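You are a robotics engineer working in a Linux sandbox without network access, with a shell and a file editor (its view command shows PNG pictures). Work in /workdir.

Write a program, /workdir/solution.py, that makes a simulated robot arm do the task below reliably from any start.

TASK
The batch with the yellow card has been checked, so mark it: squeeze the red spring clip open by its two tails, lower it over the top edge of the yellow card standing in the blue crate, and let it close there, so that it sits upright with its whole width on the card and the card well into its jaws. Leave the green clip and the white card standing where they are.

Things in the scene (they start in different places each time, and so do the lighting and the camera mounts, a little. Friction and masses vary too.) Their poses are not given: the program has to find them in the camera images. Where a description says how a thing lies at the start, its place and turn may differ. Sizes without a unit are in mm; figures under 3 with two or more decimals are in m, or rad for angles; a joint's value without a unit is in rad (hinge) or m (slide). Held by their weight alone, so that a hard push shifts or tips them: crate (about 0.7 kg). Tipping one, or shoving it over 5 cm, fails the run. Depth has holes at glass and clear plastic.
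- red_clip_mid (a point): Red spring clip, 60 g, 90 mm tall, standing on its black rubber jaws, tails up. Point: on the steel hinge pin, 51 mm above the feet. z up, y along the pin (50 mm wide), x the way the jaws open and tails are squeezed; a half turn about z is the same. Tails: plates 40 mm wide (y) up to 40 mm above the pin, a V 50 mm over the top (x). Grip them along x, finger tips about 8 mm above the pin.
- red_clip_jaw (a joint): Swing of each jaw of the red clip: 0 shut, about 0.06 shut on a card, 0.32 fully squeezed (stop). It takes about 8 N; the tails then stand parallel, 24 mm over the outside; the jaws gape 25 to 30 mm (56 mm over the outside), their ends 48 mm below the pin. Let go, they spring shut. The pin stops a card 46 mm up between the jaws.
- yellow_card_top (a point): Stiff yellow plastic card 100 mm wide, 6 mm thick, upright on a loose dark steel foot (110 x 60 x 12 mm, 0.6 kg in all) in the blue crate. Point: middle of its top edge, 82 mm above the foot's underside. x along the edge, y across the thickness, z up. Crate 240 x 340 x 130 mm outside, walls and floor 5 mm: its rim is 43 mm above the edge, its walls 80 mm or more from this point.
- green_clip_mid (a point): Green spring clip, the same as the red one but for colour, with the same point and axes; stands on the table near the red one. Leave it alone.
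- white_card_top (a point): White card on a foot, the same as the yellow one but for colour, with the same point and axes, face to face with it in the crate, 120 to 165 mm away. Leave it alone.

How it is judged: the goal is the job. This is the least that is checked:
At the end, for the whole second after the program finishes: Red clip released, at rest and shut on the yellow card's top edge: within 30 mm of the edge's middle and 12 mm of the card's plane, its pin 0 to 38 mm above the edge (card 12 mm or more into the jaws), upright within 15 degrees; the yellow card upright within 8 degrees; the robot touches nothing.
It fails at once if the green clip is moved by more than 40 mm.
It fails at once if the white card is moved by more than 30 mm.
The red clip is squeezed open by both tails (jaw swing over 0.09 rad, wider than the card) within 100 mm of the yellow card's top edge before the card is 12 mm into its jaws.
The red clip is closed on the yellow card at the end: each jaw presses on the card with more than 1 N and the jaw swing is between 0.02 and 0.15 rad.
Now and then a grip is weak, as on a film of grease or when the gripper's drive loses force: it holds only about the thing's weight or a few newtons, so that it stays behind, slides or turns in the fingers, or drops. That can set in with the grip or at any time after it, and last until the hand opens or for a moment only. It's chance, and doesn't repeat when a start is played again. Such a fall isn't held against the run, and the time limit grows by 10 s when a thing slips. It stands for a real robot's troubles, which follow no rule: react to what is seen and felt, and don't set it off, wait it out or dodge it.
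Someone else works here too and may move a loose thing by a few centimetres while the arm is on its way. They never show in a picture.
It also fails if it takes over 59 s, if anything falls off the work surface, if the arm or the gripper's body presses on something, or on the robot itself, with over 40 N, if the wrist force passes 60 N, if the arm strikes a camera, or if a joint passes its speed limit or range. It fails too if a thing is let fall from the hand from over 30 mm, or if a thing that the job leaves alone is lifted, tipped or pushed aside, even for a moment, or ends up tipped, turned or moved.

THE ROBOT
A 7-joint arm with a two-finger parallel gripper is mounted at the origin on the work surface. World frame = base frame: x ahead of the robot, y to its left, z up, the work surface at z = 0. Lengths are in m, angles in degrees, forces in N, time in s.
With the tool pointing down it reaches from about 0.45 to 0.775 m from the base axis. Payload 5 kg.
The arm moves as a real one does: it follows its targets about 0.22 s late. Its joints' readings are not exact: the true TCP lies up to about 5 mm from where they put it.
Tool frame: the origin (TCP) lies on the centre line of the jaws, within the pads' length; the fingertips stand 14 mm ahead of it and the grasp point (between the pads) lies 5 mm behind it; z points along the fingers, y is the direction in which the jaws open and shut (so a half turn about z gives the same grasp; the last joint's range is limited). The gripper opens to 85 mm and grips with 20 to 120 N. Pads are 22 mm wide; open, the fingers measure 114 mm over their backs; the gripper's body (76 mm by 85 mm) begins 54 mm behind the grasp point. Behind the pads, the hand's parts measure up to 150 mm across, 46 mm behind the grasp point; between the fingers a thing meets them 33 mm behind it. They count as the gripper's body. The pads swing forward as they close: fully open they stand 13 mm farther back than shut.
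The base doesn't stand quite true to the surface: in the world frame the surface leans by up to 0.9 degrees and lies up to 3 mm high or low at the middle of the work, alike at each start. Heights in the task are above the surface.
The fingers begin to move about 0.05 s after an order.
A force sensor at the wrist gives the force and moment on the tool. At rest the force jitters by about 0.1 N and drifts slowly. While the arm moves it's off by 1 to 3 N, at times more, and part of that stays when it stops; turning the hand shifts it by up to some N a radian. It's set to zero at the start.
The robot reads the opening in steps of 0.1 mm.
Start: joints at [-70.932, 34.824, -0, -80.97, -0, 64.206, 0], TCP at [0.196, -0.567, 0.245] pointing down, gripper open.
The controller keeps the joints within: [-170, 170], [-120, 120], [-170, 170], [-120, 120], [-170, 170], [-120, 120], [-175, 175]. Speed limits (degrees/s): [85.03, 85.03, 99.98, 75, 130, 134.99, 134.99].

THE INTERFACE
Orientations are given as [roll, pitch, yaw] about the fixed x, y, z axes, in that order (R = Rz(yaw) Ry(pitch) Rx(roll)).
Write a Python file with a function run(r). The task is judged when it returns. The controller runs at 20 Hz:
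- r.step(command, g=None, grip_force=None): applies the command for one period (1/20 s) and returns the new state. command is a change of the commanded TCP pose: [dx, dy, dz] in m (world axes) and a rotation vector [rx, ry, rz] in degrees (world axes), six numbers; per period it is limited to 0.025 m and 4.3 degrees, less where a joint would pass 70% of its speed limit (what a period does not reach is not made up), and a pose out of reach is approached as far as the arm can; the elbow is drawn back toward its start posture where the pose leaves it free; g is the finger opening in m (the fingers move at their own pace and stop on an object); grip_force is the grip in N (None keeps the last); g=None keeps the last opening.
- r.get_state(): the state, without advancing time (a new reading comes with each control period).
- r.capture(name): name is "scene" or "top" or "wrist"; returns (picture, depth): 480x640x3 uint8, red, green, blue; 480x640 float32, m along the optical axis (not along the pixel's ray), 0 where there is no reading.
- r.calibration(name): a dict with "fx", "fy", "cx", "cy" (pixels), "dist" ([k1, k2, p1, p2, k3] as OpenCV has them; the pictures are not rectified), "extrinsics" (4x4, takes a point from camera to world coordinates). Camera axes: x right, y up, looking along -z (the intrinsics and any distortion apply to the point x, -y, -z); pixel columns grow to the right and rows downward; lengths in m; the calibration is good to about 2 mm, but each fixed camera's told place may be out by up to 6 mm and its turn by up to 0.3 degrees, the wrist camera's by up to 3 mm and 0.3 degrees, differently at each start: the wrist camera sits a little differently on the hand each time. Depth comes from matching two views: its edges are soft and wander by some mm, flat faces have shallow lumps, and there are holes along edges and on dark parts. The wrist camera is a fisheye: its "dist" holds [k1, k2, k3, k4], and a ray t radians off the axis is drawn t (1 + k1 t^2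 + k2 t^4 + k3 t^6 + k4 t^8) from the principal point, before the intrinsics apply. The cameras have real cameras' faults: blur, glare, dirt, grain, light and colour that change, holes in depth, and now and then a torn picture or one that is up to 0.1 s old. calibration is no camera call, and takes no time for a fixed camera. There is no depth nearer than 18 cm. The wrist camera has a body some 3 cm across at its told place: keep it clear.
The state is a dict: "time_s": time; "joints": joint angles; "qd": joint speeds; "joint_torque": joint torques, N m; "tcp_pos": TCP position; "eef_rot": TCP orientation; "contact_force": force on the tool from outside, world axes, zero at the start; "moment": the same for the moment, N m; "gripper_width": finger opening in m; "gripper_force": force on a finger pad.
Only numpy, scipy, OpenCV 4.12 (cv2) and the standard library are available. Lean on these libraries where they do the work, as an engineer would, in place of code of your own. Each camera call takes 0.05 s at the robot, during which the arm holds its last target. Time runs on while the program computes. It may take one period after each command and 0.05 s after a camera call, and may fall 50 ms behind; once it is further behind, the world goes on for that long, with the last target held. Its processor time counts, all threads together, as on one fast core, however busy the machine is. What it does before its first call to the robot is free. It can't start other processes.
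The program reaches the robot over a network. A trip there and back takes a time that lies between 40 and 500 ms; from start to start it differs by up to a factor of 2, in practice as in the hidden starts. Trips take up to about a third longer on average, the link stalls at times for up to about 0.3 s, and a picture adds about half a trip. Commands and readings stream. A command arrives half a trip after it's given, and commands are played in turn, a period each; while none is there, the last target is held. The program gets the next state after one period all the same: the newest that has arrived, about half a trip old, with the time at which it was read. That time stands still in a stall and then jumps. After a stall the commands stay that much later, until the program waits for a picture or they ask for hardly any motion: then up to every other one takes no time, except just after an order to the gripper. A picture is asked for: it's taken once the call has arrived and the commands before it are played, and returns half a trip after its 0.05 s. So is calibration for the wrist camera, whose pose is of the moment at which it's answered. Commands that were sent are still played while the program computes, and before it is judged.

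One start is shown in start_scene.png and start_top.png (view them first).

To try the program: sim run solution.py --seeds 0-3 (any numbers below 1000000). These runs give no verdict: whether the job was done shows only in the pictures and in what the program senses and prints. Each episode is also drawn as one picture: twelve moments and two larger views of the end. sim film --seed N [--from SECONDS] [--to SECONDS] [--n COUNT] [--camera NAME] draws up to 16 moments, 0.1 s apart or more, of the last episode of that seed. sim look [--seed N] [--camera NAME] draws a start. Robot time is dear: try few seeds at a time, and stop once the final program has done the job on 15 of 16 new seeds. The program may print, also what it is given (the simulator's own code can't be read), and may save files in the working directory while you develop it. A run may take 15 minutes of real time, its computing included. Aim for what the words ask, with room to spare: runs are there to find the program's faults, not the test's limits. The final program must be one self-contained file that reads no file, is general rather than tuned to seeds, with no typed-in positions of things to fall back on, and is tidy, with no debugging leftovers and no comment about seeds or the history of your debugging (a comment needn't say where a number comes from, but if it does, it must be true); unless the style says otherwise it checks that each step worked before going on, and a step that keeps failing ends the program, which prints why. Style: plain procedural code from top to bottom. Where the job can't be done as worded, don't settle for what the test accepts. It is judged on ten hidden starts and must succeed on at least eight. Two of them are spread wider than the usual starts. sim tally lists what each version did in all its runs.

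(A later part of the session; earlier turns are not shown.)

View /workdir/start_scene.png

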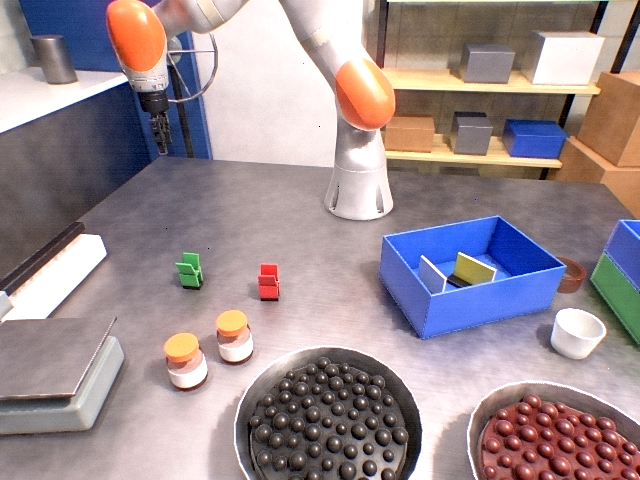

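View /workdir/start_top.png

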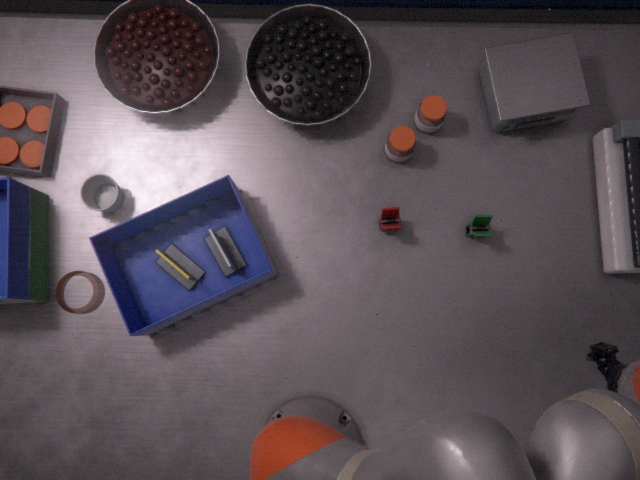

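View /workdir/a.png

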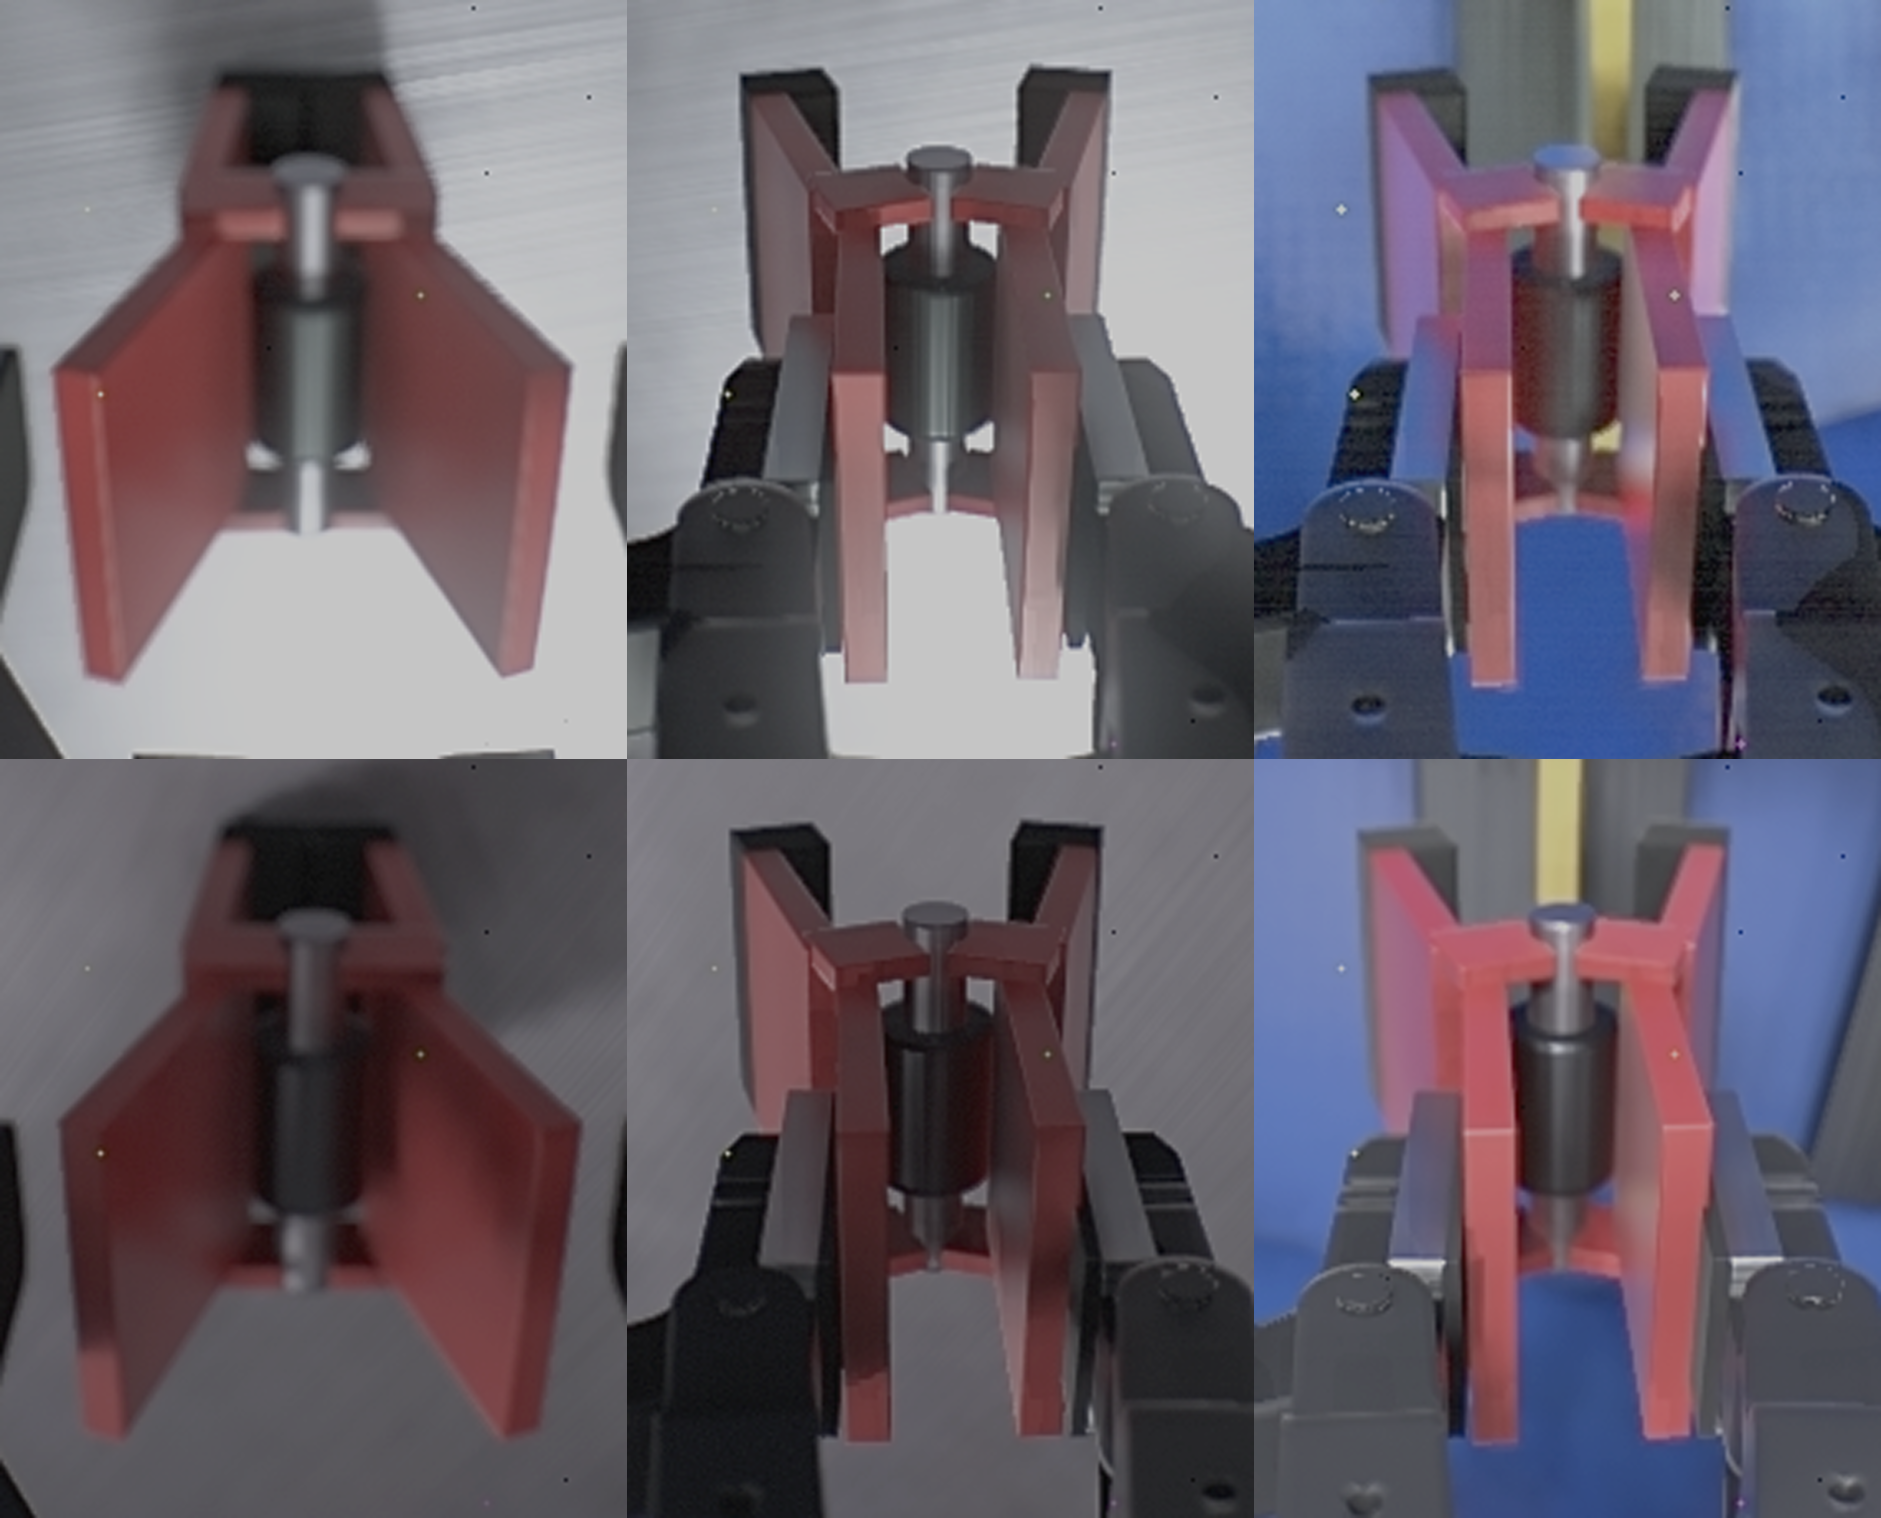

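```bash
cd /workdir; cat > geo.py <<'E'
"""Mark the yellow card: squeeze the red spring clip open and let it close on the card's top edge.

Lengths are in m and angles in degrees unless a name says otherwise.
"""
import cv2
import numpy as np
from scipy.optimize import minimize
from scipy.spatial import cKDTree
from scipy.spatial.transform import Rotation as Rot

# One half of the shut clip as slabs about the pin, in mm: outline in x and z, span in y, red or not.
# Listed from far to near as the wrist camera sees a held clip.
CLIP_HALF = [
    ([(0, -39), (14, -39), (14, -51), (0, -51)], (-23, 23), False),  # rubber
    ([(11.5, -2), (16.5, -2), (14, -47), (9, -47)], (-22.5, 22.5), True),  # jaw
    ([(0, 5), (12, 5), (12, -5), (0, -5)], (-22.5, -19), True),  # far lug
    ([(0, 5), (12, 5), (12, -5), (0, -5)], (19, 22.5), True),  # near lug
    ([(6.5, -1.5), (20, 38.5), (24.7, 37), (11.2, -3)], (-20, 20), True),  # tail
]
SQUEEZED_RAD = 0.32
PIN_HEIGHT = 0.051


def transform(rotation, position):
    matrix = np.eye(4)
    matrix[:3, :3], matrix[:3, 3] = rotation, position
    return matrix


def apply(matrix, points):
    return points @ matrix[:3, :3].T + matrix[:3, 3]


def turn(axes, angles):
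    return Rot.from_euler(axes, angles, degrees=True).as_matrix()


def slab(outline, span):
    """Corners of a slab in m: first its outline at one end, then at the other."""
    return np.array([(x, y, z) for y in span for x, z in outline]) / 1000


def clip_slabs(swing):
    """(corners, is_red) of the clip's parts, with each jaw swung open by `swing` rad."""
    swung = Rot.from_euler("y", -swing).as_matrix()
    parts = [(slab(outline, span) @ swung.T * (side, 1, 1), red)
             for outline, span, red in CLIP_HALF for side in (-1, 1)]
    ring = np.array([(np.cos(a), np.sin(a)) for a in np.arange(8) * np.pi / 4])
    return parts[:-2] + [(slab(3.5 * ring, (-25, 25)), False), (slab(7 * ring, (-11, 11)), False)] + parts[-2:]


def project(camera, points):
    """Pixels of points given in the wrist camera's frame."""
    ahead = points * (1, -1, -1)
    return cv2.fisheye.distortPoints((ahead[:, :2] / ahead[:, 2:])[:, None], camera["K"], camera["dist"])[:, 0]


def redness(picture):
    red, green, _ = cv2.split(picture.astype(np.float32))
    return (red - green) / (red + green + 20)


def held_pose(along, across, down, pitch):
    """The clip in the tool frame: its pin lies along tool x and may pitch between the pads."""
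    return transform(turn("y", pitch) @ [[0, 1, 0], [1, 0, 0], [0, 0, -1]], (along, across, down))


def fit_held_clip(camera, picture, guess):
    """Match the squeezed clip's red outline to the picture: (held_pose arguments, correlation)."""
    corner, size = np.array([200, 160]), (160, 120)
    seen = cv2.resize(redness(picture[160:480, 200:440]), size[::-1], interpolation=cv2.INTER_AREA)
    seen = np.clip(seen, 0.03, 0.2)
    seen = (seen - seen.mean()) / (np.linalg.norm(seen - seen.mean()) + 1e-6)
    parts = clip_slabs(SQUEEZED_RAD)
    corners = np.vstack([part for part, _ in parts])
    fingers = [np.array([(x, side * y, z) for x in (-11, 11) for y in (12, 30) for z in (-40, 13)]) / 1000
               for side in (-1, 1)]
    colours = [255 * red for _, red in parts] + [0, 0]
    splits = np.cumsum([len(part) for part, _ in parts] + [8])
    order = [*range(8), -2, -1, *range(8, 12)]
    from_tool = np.linalg.inv(camera["mount"])
    unit = np.array([0.004, 0.002, 0.006, 5.0])

    def mismatch(scaled):
        along, across, down, pitch = scaled * unit
        points = np.vstack([apply(held_pose(along, across, down, pitch), corners), np.vstack(fingers) + (0, across, 0)])
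        pixels = (project(camera, apply(from_tool, points)) - corner) * 16
        shapes = np.split(pixels.round().astype(np.int32), splits)
        drawn = np.zeros((320, 240), np.uint8)
        for i in order:
            cv2.fillConvexPoly(drawn, cv2.convexHull(shapes[i]), colours[i], cv2.LINE_8, 4)
        drawn = cv2.resize(drawn, size[::-1], interpolation=cv2.INTER_AREA).astype(np.float32)
        drawn -= drawn.mean()
        return -float((drawn * seen).sum() / (np.linalg.norm(drawn) + 1e-6))

    start = np.array(guess) / unit
    for spread in (1.0, -0.5):
        best = minimize(mismatch, start, method="Nelder-Mead", options=dict(
            initial_simplex=start + spread * np.vstack([np.zeros(4), np.eye(4)]), xatol=0.05, fatol=5e-4, maxfev=150))
        start = best.x
    return best.x * unit, -best.fun
E
cat > v4.py <<'E'
import pickle,glob,cv2,numpy as np,time
from geo import *
T=[]
for t in ('16732','16736'):
    o=pickle.load(open(glob.glob('d/r_*%s*'%t)[0],'rb'));c,s=o['cal']['wrist']
    cam=dict(K=np.array([[c['fx'],0,c['cx']],[0,c['fy'],c['cy']],[0,0,1]]),dist=c['dist'],mount=np.linalg.inv(transform(turn('xyz',s['eef_rot']),s['tcp_pos']))@c['extrinsics'])
    row=[]
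    for i in range(5,11):
        im=o['shots'][i][1][0];t0=time.process_time()
        p,q=fit_held_clip(cam,im,(0,0,.024,0));print(t,i,(p*[1e3,1e3,1e3,1]).round(1),round(q,3),round(time.process_time()-t0,2))
        if i in(6,9,10):
            v=cv2.resize((255*(im[205:435,235:425,::-1]/255.)**.7).astype('u1'),None,fx=3.3,fy=3.3,interpolation=cv2.INTER_CUBIC)
            for C,red in clip_slabs(.32):
                u=((project(cam,apply(np.linalg.inv(cam['mount'])@held_pose(*p),C))-(235,205)+.5)*3.3).astype('i4');n=len(u)//2
                cv2.polylines(v,[u[n:]],True,(0,255,0));cv2.polylines(v,[cv2.convexHull(u)],True,(0,255,255))
            row.append(v)
    T.append(np.hstack(row))
cv2.imwrite('a.png',np.vstack(T))
E
python3 v4.py
```

View /workdir/a.png

```text
16732 5 [-2.8  0.5 32.1 -3.7] 0.842 0.04
16732 6 [-2.4  0.6 30.7 -3.8] 0.836 0.03
16732 7 [-1.7  0.6 28.9 -3.7] 0.852 0.03
16732 8 [-1.2  1.  27.7 -3.1] 0.859 0.02
16732 9 [-1.1  1.  27.5 -3. ] 0.83 0.03
16732 10 [-1.6  0.9 28.2 -2.8] 0.813 0.03
16736 5 [ 0.8  0.6 25.  -3.2] 0.837 0.03
16736 6 [ 0.2  0.7 25.5 -3.5] 0.83 0.02
16736 7 [ 0.4  0.8 25.6 -3.5] 0.84 0.02
16736 8 [ 0.1  1.  26.4 -2.5] 0.849 0.02
16736 9 [ 0.4  1.  25.9 -2.5] 0.847 0.03
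16736 10 [ 1.   0.7 24.9 -3.1] 0.842 0.03
```

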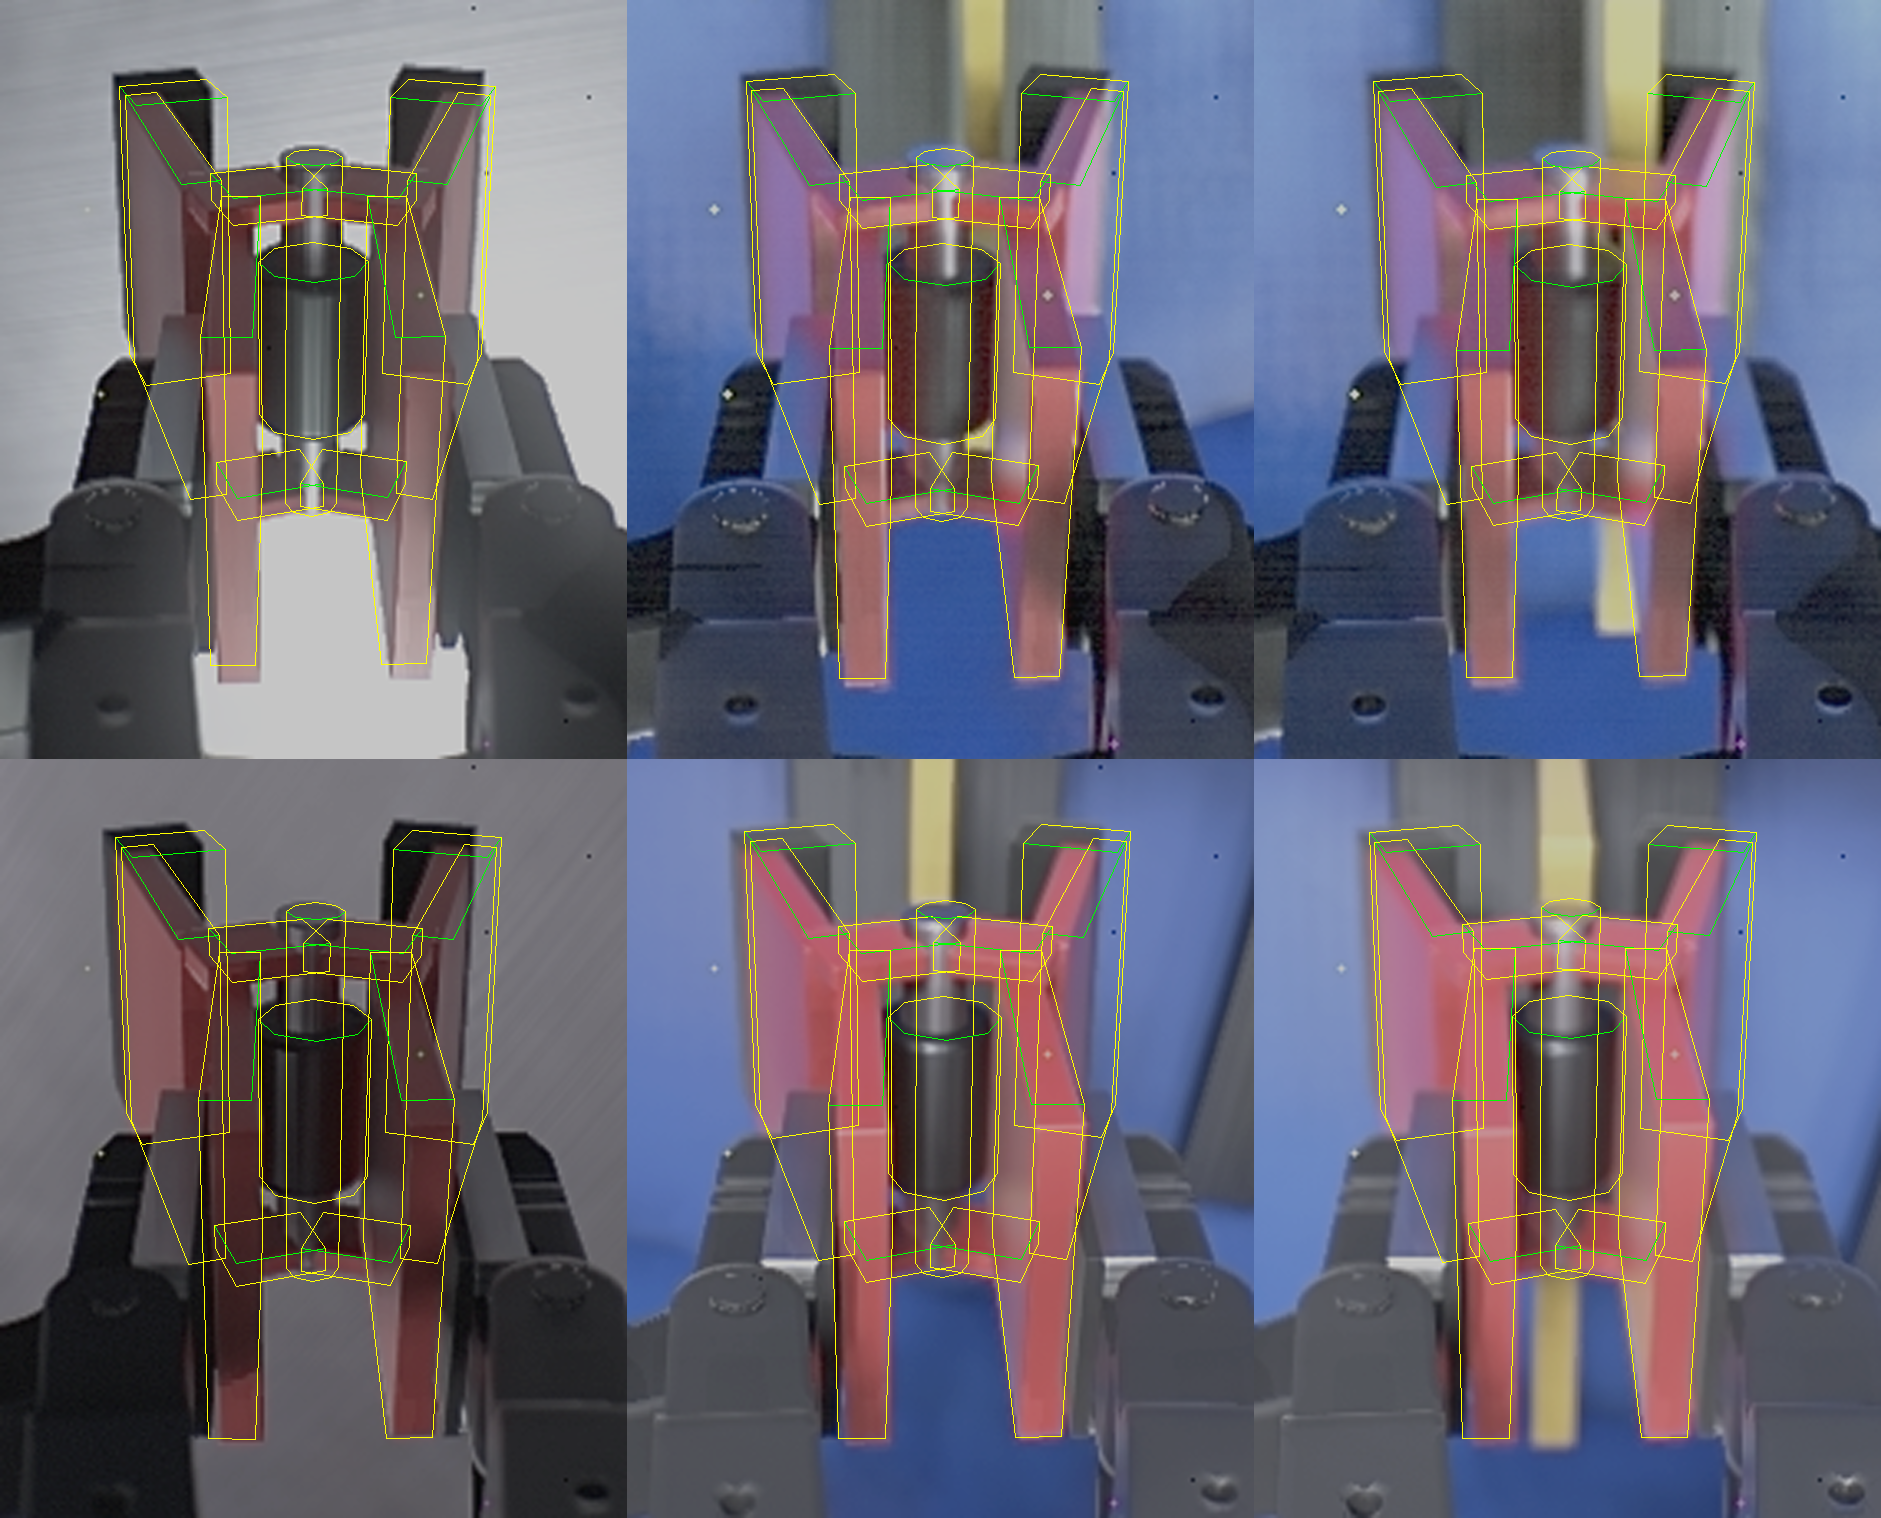

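```bash
cd /workdir; python3 - <<'E'
s=open('geo.py').read()
s=s.replace("[(0, -39), (14, -39), (14, -51), (0, -51)], (-23, 23)","[(0, -39), (13, -39), (13, -51), (0, -51)], (-23, 23)")
s=s.replace("[(11.5, -2), (16.5, -2), (14, -47), (9, -47)]","[(11, 0), (16, 0), (13, -48), (8, -48)]")
s=s.replace("[(0, 5), (12, 5), (12, -5), (0, -5)]","[(0, 5), (14, 5), (14, -5), (0, -5)]")
open('geo.py','w').write(s)
E
cat > main.py <<'E'


CARD_HALF_WIDTH = 0.050
CARD_HEIGHT = 0.082
CARRY_HEIGHT = 0.245  # of the TCP: the jaws of a held clip clear the crate's rim
OPEN = 0.068
GRIP_FORCE = 25
PIN_BELOW_TCP = 0.014  # as the fingers meet the tails
HELD = (0.0, 0.0, 0.024, 0.0)  # held_pose arguments of a good grip
PIN_ABOVE_EDGE = 0.017


class StepFailed(Exception):
    """A step did not work; the job may be taken up again from a fresh look."""


# ---------------------------------------------------------------- cameras

def open_camera(r, name):
    told = r.calibration(name)
    camera = dict(name=name, dist=np.asarray(told["dist"], float), mount=np.asarray(told["extrinsics"]),
                  K=np.array([[told["fx"], 0, told["cx"]], [0, told["fy"], told["cy"]], [0, 0, 1]]))
    if name == "wrist":
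        camera["mount"] = np.linalg.inv(measured_pose(r.get_state())) @ camera["mount"]
    return camera


def take_view(r, camera):
    picture, depth = r.capture(camera["name"])
    pose = measured_pose(r.get_state()) @ camera["mount"] if camera["name"] == "wrist" else camera["mount"]
    hue, saturation, value = cv2.split(cv2.cvtColor(cv2.GaussianBlur(picture, (3, 3), 0), cv2.COLOR_RGB2HSV))
    return dict(camera=camera, pose=pose, picture=picture, depth=depth, saturation=saturation, value=value,
                hue=(hue.astype(int) * 2 + 180) % 360 - 180)


def world_points(view, mask):
    """World points of the masked pixels that have depth."""
    rows, columns = np.nonzero(mask & (view["depth"] > 0))
    if len(rows) == 0:
        return np.zeros((0, 3))
    camera = view["camera"]
    undistort = cv2.fisheye.undistortPoints if camera["name"] == "wrist" else cv2.undistortPoints
    flat = undistort(np.c_[columns, rows].astype(float)[:, None], camera["K"], camera["dist"])[:, 0]
    rays = np.c_[flat[:, 0], -flat[:, 1], -np.ones(len(flat))]
    return apply(view["pose"], rays * view["depth"][rows, columns, None])


def coloured(view, low_hue, high_hue, saturation):
    return (view["hue"] >= low_hue) & (view["hue"] <= high_hue) & (view["saturation"] > saturation) & (view["value"] > 15)


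def blobs(view, mask, gap, least):
    """(mask, world points) of each patch that lies low and within the arm's reach; gaps in pixels are bridged."""
    joined = cv2.morphologyEx(mask.astype(np.uint8), cv2.MORPH_CLOSE, np.ones((gap, gap), np.uint8))
    count, labels, stats, _ = cv2.connectedComponentsWithStats(joined)
    for i in np.flatnonzero(stats[1:, cv2.CC_STAT_AREA] >= least) + 1:
        patch = (labels == i) & mask
        points = world_points(view, patch)
        if len(points) >= least / 2:
            x, y, z = np.median(points, axis=0)
            if 0.33 < np.hypot(x, y) < 0.82 and x > 0 and z < 0.2:
                yield patch, points


def spot_clip(view):
    """Rough place of the red clip: the purest red patch of its size, or None."""
    best, place = 0, None
    fine = view["camera"]["name"] == "wrist"
    for patch, points in blobs(view, coloured(view, -30, 30, 70), 11 if fine else 5, 300 if fine else 50):
        extent = np.ptp(np.percentile(points, (5, 95), axis=0), axis=0)
        red, green, blue = np.median(view["picture"][patch], axis=0)
        purity = (red - green - 2 * max(green - blue, 0)) / (red + 10)
        if 0.02 < extent.max() < 0.11 and purity > max(best, 0.15):
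            best, place = purity, np.median(points, axis=0)
    return place


def spot_card(view):
    """Rough place and yaw of the yellow card: the largest yellow patch amid blue, or None."""
    blue = coloured(view, -160, -100, 70)
    most, found = 0, None
    for patch, points in blobs(view, coloured(view, 28, 80, 60), 5, 40):
        around = cv2.dilate(patch.astype(np.uint8), np.ones((35, 35), np.uint8)) > 0
        if blue[around].mean() > 0.15 and len(points) > most:
            most, found = len(points), points
    if found is None:
        return None
    dx, dy, x, y = cv2.fitLine(found[:, :2].astype(np.float32), cv2.DIST_HUBER, 0.003, 1e-4, 1e-3).ravel()
    return np.array([x, y, CARD_HEIGHT]), np.degrees(np.arctan2(dy, dx))


def spot(r, cameras, spotter, what):
    for camera in cameras * 2:
        found = spotter(take_view(r, camera))
        if found is not None:
            return found
    raise StepFailed(f"no camera shows the {what}")


def clip_surface():
    """Points and outward normals all over the shut clip, about 2 mm apart."""
    points, normals = [], []
    for corners, _ in clip_slabs(0.0):
        n = len(corners) // 2
        faces = [corners[[i, (i + 1) % n, (i + 1) % n + n, i + n]] for i in range(n)]
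        for a, b, c, d in faces + ([corners[:4], corners[4:]] if n == 4 else []):
            u, v = (np.linspace(0, 1, int(np.linalg.norm(side) / 0.002) + 2) for side in (b - a, d - a))
            u, v = (grid.reshape(-1, 1) for grid in np.meshgrid(u, v))
            points.append((1 - v) * (a + u * (b - a)) + v * (d + u * (c - d)))
            normal = np.cross(b - a, d - a)
            normal *= np.sign(normal @ (a - corners.mean(axis=0))) / np.linalg.norm(normal)
            normals.append(np.tile(normal, (len(u), 1)))
    return np.vstack(points), np.vstack(normals)


SURFACE, NORMALS = clip_surface()


def align_clip(points, pose, eye, rounds):
    """Iterative closest points on the faces turned to the eye: (pose, share of points within 2 mm)."""
    facing = np.sum((apply(np.linalg.inv(pose), eye) - SURFACE) * NORMALS, axis=1) > 0
    model, normals = SURFACE[facing], NORMALS[facing]
    tree = cKDTree(model)
    for reach in np.geomspace(0.012, 0.003, rounds):
        local = apply(np.linalg.inv(pose), points)
        distance, nearest = tree.query(local)
        gap, normal = local - model[nearest], normals[nearest]
        sideways = gap / np.maximum(distance, 1e-6)[:, None]
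        direction = np.where(distance[:, None] > 0.002, sideways, normal)
        weight = 1 / (1 + (distance / reach) ** 2)
        jacobian = np.c_[np.cross(local, direction) / 0.03, direction] * weight[:, None]
        error = np.sum(gap * direction, axis=1) * weight
        step = np.linalg.solve(jacobian.T @ jacobian + 0.2 * np.eye(6), jacobian.T @ error)
        pose = pose @ transform(Rot.from_rotvec(step[:3] / 0.03).as_matrix(), step[3:])
    return pose, np.mean(distance < 0.002)


def measure_clip(view, near):
    """Pose of the loose red clip from a wrist view, standing or not, or None."""
    inside = cv2.erode(coloured(view, -40, 16, 45).astype(np.uint8), np.ones((3, 3), np.uint8)) > 0
    points = world_points(view, inside)
    centre = near
    for radius in (0.09, 0.07, 0.06):
        close = points[np.linalg.norm(points[:, :2] - centre[:2], axis=1) < radius]
        if len(close) < 250:
            return None
        centre = np.median(close, axis=0)
    points = close[np.linspace(0, len(close) - 1, 700).astype(int)]
    eye, top = view["pose"][:3, 3], np.percentile(points[:, 2], 97)
    starts = [transform(turn("z", yaw), (*centre[:2], top - 0.038)) for yaw in range(0, 180, 30)]
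    lying = [transform(turn(axis + "z", (90, yaw)), (*centre[:2], top - 0.022))
             for axis in "xy" for yaw in range(0, 360, 45)]
    best = (None, 0)
    for group in (starts, lying):
        rough = sorted((align_clip(points[::6], start, eye, 8) for start in group), key=lambda fit: -fit[1])
        fits = [align_clip(points, align_clip(points[::3], pose, eye, 8)[0], eye, 8) for pose, _ in rough[:2]]
        best = max(fits + [best], key=lambda fit: fit[1])
        if best[1] > 0.85:
            break
    print('  clip fit', round(best[1], 2), best[0][:3, 3].round(4), best[0][:3, 2].round(2), round(heading(best[0][:3, 1]), 1))  #DBG
    return best[0] if best[1] > 0.65 else None


def measure_card(view, near):
    """Pose of the card's top edge from a wrist view, or None. Only the end toward the camera need show."""
    points = world_points(view, coloured(view, 30, 85, 50))
    points = points[(np.linalg.norm(points[:, :2] - near[:2], axis=1) < 0.12)
                    & (abs(points[:, 2] - near[2]) < 0.02)]
    if len(points) < 80:
        return None
    edge = points[abs(points[:, 2] - np.percentile(points[:, 2], 80)) < 0.0025]
    dx, dy, x, y = cv2.fitLine(edge[:, :2].astype(np.float32) * 1000, cv2.DIST_HUBER, 3, 0.01, 0.001).ravel()
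    pose = transform(turn("z", np.degrees(np.arctan2(dy, dx))), (x / 1000, y / 1000, np.median(edge[:, 2])))
    if pose[:3, 0] @ view["pose"][:3, 1] < 0:
        pose = pose @ transform(turn("z", 180), 0)
    along, across, _ = apply(np.linalg.inv(pose), edge).T
    far_end, near_end = np.percentile(along[abs(across) < 0.005], (0.5, 99.5))
    print('  card fit', len(edge), round(near_end - far_end, 4), (pose @ [near_end - .05, 0, 0, 1])[:3].round(4), round(heading(pose[:3, 0]), 1))  #DBG
    if not 0.015 < near_end - far_end < 0.115 or np.mean(abs(across) < 0.005) < 0.8:
        return None
    return pose @ transform(np.eye(3), (near_end - CARD_HALF_WIDTH, 0, 0))


# ---------------------------------------------------------------- motion
# A waypoint is (x, y, z, yaw, tilt); the tilt turns the hand about the line on which the fingers close.

def measured_pose(state):
    return transform(turn("xyz", state["eef_rot"]), state["tcp_pos"])


def heading(vector):
    return np.degrees(np.arctan2(vector[1], vector[0]))


def wrapped(angle, period=360):
    return (angle + period / 2) % period - period / 2


def waypoint(place, height, yaw, tilt=0.0):
    return np.array([place[0], place[1], height, heading(place) + wrapped(yaw - heading(place)), tilt])


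def handy_yaw(place, yaw, present=None):
    """Of yaw and its half turn, the one that keeps the last joint well within its range."""
    if present is not None:
        kept = present + wrapped(yaw - present, 180)
        if abs(wrapped(kept - heading(place))) < 125:
            return kept
    return heading(place) + wrapped(yaw - heading(place), 180)


def pose_of(point):
    return transform(turn("yxz", (point[4], 180, point[3])), point[:3])


def command(r, arm, point, opening=None):
    """Send one period's step toward a waypoint."""
    pose = pose_of(point)
    spin = Rot.from_matrix(pose[:3, :3] @ arm["pose"][:3, :3].T).as_rotvec(degrees=True)
    state = r.step([*(pose[:3, 3] - arm["pose"][:3, 3]), *spin], opening, GRIP_FORCE)
    arm.update(point=np.array(point), pose=pose)
    return state


def settle(r, arm):
    """Wait for the arm to come to rest on its target."""
    still, last = 0, None
    for _ in range(50):
        state = command(r, arm, arm["point"])
        error = np.linalg.inv(arm["pose"]) @ measured_pose(state)
        if np.linalg.norm(error[:3, 3]) < 0.0006 and Rot.from_matrix(error[:3, :3]).magnitude() < 0.004:
            return state
        if state["time_s"] != last:
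            still = still + 1 if np.abs(state["qd"]).max() < 0.5 else 0
        last = state["time_s"]
        if still > 20:
            break
    arm["pose"] = pose = measured_pose(state)
    yaw = heading(pose[:3, 1]) + 90
    arm["point"] = waypoint(pose[:3, 3], pose[2, 3], yaw, np.degrees(np.arctan2(pose[2, 0], -pose[2, 2])))
    raise StepFailed("the arm did not reach its target")


def move(r, arm, goal, speed=0.3, stop=True, holding=False, force_limit=15):
    """Move smoothly on an arc about the base; back off on a bump, give up if a held clip is lost."""
    start, polar = arm["point"], []
    for point in (start, goal):
        polar.append(np.array([np.hypot(point[0], point[1]), np.radians(heading(point)), *point[2:]]))
    change = polar[1] - polar[0]
    seconds = max(np.linalg.norm(goal[:3] - start[:3]) / speed, np.hypot(*change[3:]) / 52, abs(change[1]) / 0.6)
    count = int(20 * seconds) + 5
    at_rest = r.get_state()["contact_force"]
    for share in np.arange(1, count + 1) / count:
        radius, angle, *rest = polar[0] + change * share ** 2 * (3 - 2 * share)
        state = command(r, arm, [radius * np.cos(angle), radius * np.sin(angle), *rest])
        if np.linalg.norm(state["contact_force"] - at_rest) > force_limit:
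            move(r, arm, arm["point"] + (0, 0, 0.03, 0, 0), force_limit=np.inf)
            raise StepFailed("the hand bumped into something")
        if holding and state["gripper_width"] < 0.012:
            arm["lost_at"] = state["tcp_pos"]
            holding = False
    if stop:
        settle(r, arm)


def rise(r, arm, height, **options):
    if arm["point"][2] < height:
        move(r, arm, np.array([*arm["point"][:2], height, *arm["point"][3:]]), **options)


def set_fingers(r, arm, opening):
    """Order an opening and wait until the fingers reach it or stop on something."""
    widths = []
    for _ in range(40):
        state = command(r, arm, arm["point"], opening)
        widths.append(state["gripper_width"])
        stopped = len(widths) > 5 and np.ptp(widths[-5:]) < 0.0003 and state["gripper_force"] > GRIP_FORCE / 2
        if stopped and opening < widths[-1] or abs(widths[-1] - opening) < 0.002:
            break
    return widths[-1]


def work_tails(r, arm, first, last, lift):
    """Run the opening from first to last while the hand lifts.

    Squeezed tails grow taller and closing pads swing forward, which would drive the clip into what is under it.
    """
    start = arm["point"]
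    for share in np.linspace(0, 1, 17)[1:]:
        command(r, arm, start + (0, 0, lift * share, 0, 0), first + (last - first) * share)


# ---------------------------------------------------------------- the job

def tilt_of(pose):
    return np.degrees(np.arccos(np.clip(pose[2, 2], -1, 1)))


def inspect_clip(r, arm, wrist, near):
    """Look at the clip from above, turning the hand to suit, until two looks agree. Returns its pose."""
    clip = None
    for _ in range(5):
        seen = measure_clip(take_view(r, wrist), near)
        if seen is None:
            clip = None
            continue
        if tilt_of(seen) > 40:
            return seen
        near = seen[:3, 3]
        yaw = handy_yaw(near, heading(seen[:3, 1]), None if clip is None else arm["point"][3])
        above = waypoint(near, max(near[2] + 0.096, 0.15), yaw)
        if np.linalg.norm(above[:3] - arm["point"][:3]) < 0.008 and abs(above[3] - arm["point"][3]) < 8:
            return seen
        clip = seen
        move(r, arm, above)
    raise StepFailed("the wrist camera gives no steady fit of the red clip")


def check_grip(r, wrist, guess):
    """The wrist view and the squeezed clip's place in the hand."""
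    for _ in range(2):
        view = take_view(r, wrist)
        width = r.get_state()["gripper_width"]
        if not 0.018 < width < 0.028:
            raise StepFailed(f"the squeezed clip is not in the hand (opening {1000 * width:.0f} mm)")
        held, match = fit_held_clip(wrist, view["picture"], guess)
        print('  held', round(r.get_state()['time_s'], 1), (held * [1e3, 1e3, 1e3, 1]).round(1), round(match, 2), width)  #DBG
        if match > 0.55:
            return view, held
    raise StepFailed("the wrist camera does not show the clip in the hand")


def pick_clip(r, arm, wrist, clip):
    """Squeeze the clip open by its tails and lift it clear. Returns its place in the hand."""
    yaw = handy_yaw(clip[:3, 3], heading(clip[:3, 1]), arm["point"][3])
    lean = turn("z", -yaw) @ clip[:3, 2]
    tilt = np.degrees(np.arctan2(-lean[0], lean[2]))
    grasp = apply(clip, np.array([0, 0, PIN_BELOW_TCP]))
    move(r, arm, waypoint(grasp, arm["point"][2], yaw, tilt if abs(tilt) > 5 else 0), stop=False)
    move(r, arm, np.array([*grasp, *arm["point"][3:]]), speed=0.07)
    for opening in np.linspace(OPEN, 0.051, 7):
        command(r, arm, arm["point"], opening)
    work_tails(r, arm, 0.051, 0.022, 0.017)
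    set_fingers(r, arm, 0.0)
    settle(r, arm)
    return check_grip(r, wrist, HELD)[1]


def over_card(card, held, pin_height):
    """The waypoint that puts the held clip upright with its pin at a height above the middle of the edge."""
    tilt = -held[3] if abs(held[3]) > 5 else 0.0
    point = waypoint(card[:3, 3], card[2, 3] + pin_height, heading(card[:3, 0]), tilt)
    point[:3] -= pose_of(point)[:3, :3] @ held[:3]
    return point


def carry_to_card(r, arm, wrist, place, yaw, held):
    """Bring the open jaws just above the card's edge and line them up on it. Returns the card's pose and the grip."""
    rise(r, arm, CARRY_HEIGHT, speed=0.2, stop=False, holding=True)
    yaw = handy_yaw(place, yaw)
    move(r, arm, waypoint(place - turn("z", yaw) @ (0.025, 0, 0), CARRY_HEIGHT, yaw), holding=True)
    for _ in range(6):
        view, held = check_grip(r, wrist, held)
        card = measure_card(view, place)
        if card is None:
            rise(r, arm, CARRY_HEIGHT)
            continue
        place = card[:3, 3]
        ready = over_card(card, held, 0.08)
        off = ready - arm["point"]
        along, across, up = card[:3, :3].T @ off[:3]
        if abs(along) < 0.008 and abs(across) < 0.003 and abs(up) < 0.008 and abs(off[3]) < 4:
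            return card, held
        if up < -0.01:
            move(r, arm, np.array([*ready[:2], arm["point"][2], *ready[3:]]), speed=0.15, stop=False)
        move(r, arm, ready, speed=0.12)
    raise StepFailed("could not line the jaws up with the yellow card")


def clip_on(r, arm, wrist, card, held):
    """Lower the open jaws over the edge and let them close."""
    move(r, arm, over_card(card, held, PIN_ABOVE_EDGE), speed=0.05, force_limit=7)
    check_grip(r, wrist, held)
    work_tails(r, arm, 0.022, 0.048, -0.006)
    set_fingers(r, arm, OPEN)


def sits_well(clip, card):
    along, across, up = apply(np.linalg.inv(card), clip[:3, 3])
    print(f"clip on the card: {1000 * along:.0f} mm along, {1000 * across:.0f} mm across, "
          f"pin {1000 * up:.0f} mm above the edge, leaning {tilt_of(clip):.0f} degrees")
    return abs(along) < 0.022 and abs(across) < 0.008 and 0 < up < 0.031 and tilt_of(clip) < 11


def run(r):
    state = r.get_state()
    arm = dict(pose=measured_pose(state), point=np.array([*state["tcp_pos"], state["eef_rot"][2], 0.0]))
    wrist, top, scene = (open_camera(r, name) for name in ("wrist", "top", "scene"))
    command(r, arm, arm["point"], OPEN)
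    place, yaw = spot(r, [top, scene], spot_card, "yellow card")
    near = spot(r, [top, scene], spot_clip, "red clip")
    print('spot', place, yaw, near)  #DBG
    try:
        move(r, arm, waypoint(near, 0.19, heading(near)))
        clip = inspect_clip(r, arm, wrist, near)
        held = pick_clip(r, arm, wrist, clip)
        card, held = carry_to_card(r, arm, wrist, place, yaw, held)
        clip_on(r, arm, wrist, card, held)
        rise(r, arm, 0.22, speed=0.15)
        view = take_view(r, wrist)
        sits_well(measure_clip(view, card[:3, 3]), measure_card(view, card[:3, 3]))
    except StepFailed as e:
        print('FAILED', e, arm.get('lost_at'))
        rise(r, arm, .245); take_view(r, wrist); take_view(r, scene)
E
cat geo.py main.py rec.py > dev.py
cat > v5.py <<'E'
import pickle,glob,time
exec(open('geo.py').read()+open('main.py').read())
class F:
    def calibration(s,n): return s.c
    def capture(s,n): return s.im
    def get_state(s): return s.s
def view(name,im,c,s=None,s0=None):
    f=F();f.c=c;f.im=im;f.s=s0 if s0 else s;cam=open_camera(f,name);f.s=s;return take_view(f,cam)
if __name__=='__main__':
  for f in sorted(glob.glob('d/p*.pkl')):
    o=pickle.load(open(f,'rb'))
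    for n in ('top','scene'):
        t=time.process_time();v=view(n,o[n],o[n+'_c']);print(n,spot_clip(v),spot_card(v),round(time.process_time()-t,2))
  for f in sorted(glob.glob('d/q*.pkl')):
    o=pickle.load(open(f,'rb'))
    for j,(im,c,s,cur) in enumerate(o['shots']):
        v=view('wrist',im,c,s);t=time.process_time()
        if j<3: measure_clip(v,o['red']);print(time.process_time()-t,spot_clip(v))
        else: measure_card(v,np.r_[o['yel'][:2],.082])
E
python3 v5.py
```

```text
top [ 0.50009232 -0.46336632  0.06338392] (array([0.46066999, 0.21278676, 0.082     ]), np.float32(31.840324)) 0.23
scene [ 8.01460119e-01 -1.55988831e-01  6.98696283e-04] (array([0.46186858, 0.21360148, 0.082     ]), np.float32(31.683651)) 0.17
top [ 0.42438527 -0.29766309  0.0713518 ] (array([0.60053575, 0.14525917, 0.082     ]), np.float32(-87.52434)) 0.08
scene None (array([0.60611415, 0.14881271, 0.082     ]), np.float32(-89.22491)) 0.14
top [ 0.46663512 -0.12885466  0.06385738] (array([0.55825508, 0.23689213, 0.082     ]), np.float32(-22.272223)) 0.1
scene [ 0.46904789 -0.11816249  0.05464552] (array([0.55153185, 0.24253227, 0.082     ]), np.float32(-19.798923)) 0.1
top [ 0.53010251 -0.30436705  0.06204606] (array([0.56453991, 0.18283008, 0.082     ]), np.float32(23.068676)) 0.05
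scene [ 0.54470661 -0.31331908  0.04844248] (array([0.55804992, 0.16752756, 0.082     ]), np.float32(20.914145)) 0.11
top [ 0.48088943 -0.18521516  0.05839359] (array([0.58022916, 0.13527168, 0.082     ]), np.float32(-23.519426)) 0.06
scene [ 0.49061426 -0.19427992  0.06815838] (array([0.59681195, 0.13386554, 0.082     ]), np.float32(-25.58678)) 0.12
top [ 0.49696745 -0.44239093  0.06079175] (array([0.51358718, 0.11192121, 0.082     ]), np.float32(40.69959)) 0.05
scene None (array([0.5137471 , 0.10418774, 0.082     ]), np.float32(41.773483)) 0.19
  clip fit 0.99 [ 0.4802 -0.1387  0.0521] [-0.01  0.01  1.  ] -166.5
0.10412374500000077 [ 0.47960906 -0.12232103  0.0779599 ]
  clip fit 1.0 [ 0.482  -0.1412  0.0524] [0.   0.01 1.  ] -166.1
0.0997470499999995 [ 0.49224    -0.15507237  0.07749594]
  clip fit 0.96 [ 0.4802 -0.1358  0.0522] [-0.01  0.01  1.  ] -166.5
0.07888192999999966 [ 0.47966156 -0.1225988   0.07841626]
  card fit 1016 0.0989 [0.5569 0.234  0.086 ] -21.8
  card fit 1710 0.0985 [0.5563 0.2343 0.086 ] -22.1
  clip fit 0.98 [ 0.4258 -0.2935  0.0555] [-0.02  0.    1.  ] -175.9
0.08954184099999996 [ 0.42757658 -0.28361953  0.07710011]
  clip fit 0.99 [ 0.4263 -0.2961  0.0554] [0.01 0.01 1.  ] -176.0
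0.07221476900000035 [ 0.42879661 -0.30269902  0.07664162]
  clip fit 0.97 [ 0.4249 -0.2919  0.0553] [-0.02  0.01  1.  ] -175.2
0.10788828400000039 [ 0.42659035 -0.28017041  0.07582242]
  card fit 998 0.098 [0.6044 0.141  0.0889] 90.1
  card fit 1741 0.0974 [0.6045 0.1405 0.0887] 90.2
  clip fit 0.99 [ 0.5314 -0.3159  0.0545] [-0.    0.01  1.  ] 112.6
0.0939254870000008 [ 0.52258046 -0.31950708  0.07853186]
  clip fit 0.96 [ 0.5305 -0.3183  0.0549] [-0.   -0.01  1.  ] 112.2
0.09159044000000005 [ 0.51962083 -0.32033338  0.0761579 ]
  clip fit 1.0 [ 0.5334 -0.3158  0.0542] [-0.01  0.    1.  ] 111.9
0.05124888799999994 [ 0.53733157 -0.31803127  0.07780425]
  card fit 955 0.0978 [0.5676 0.175  0.0875] 22.4
  card fit 1529 0.0979 [0.5679 0.1749 0.0874] 22.5
```

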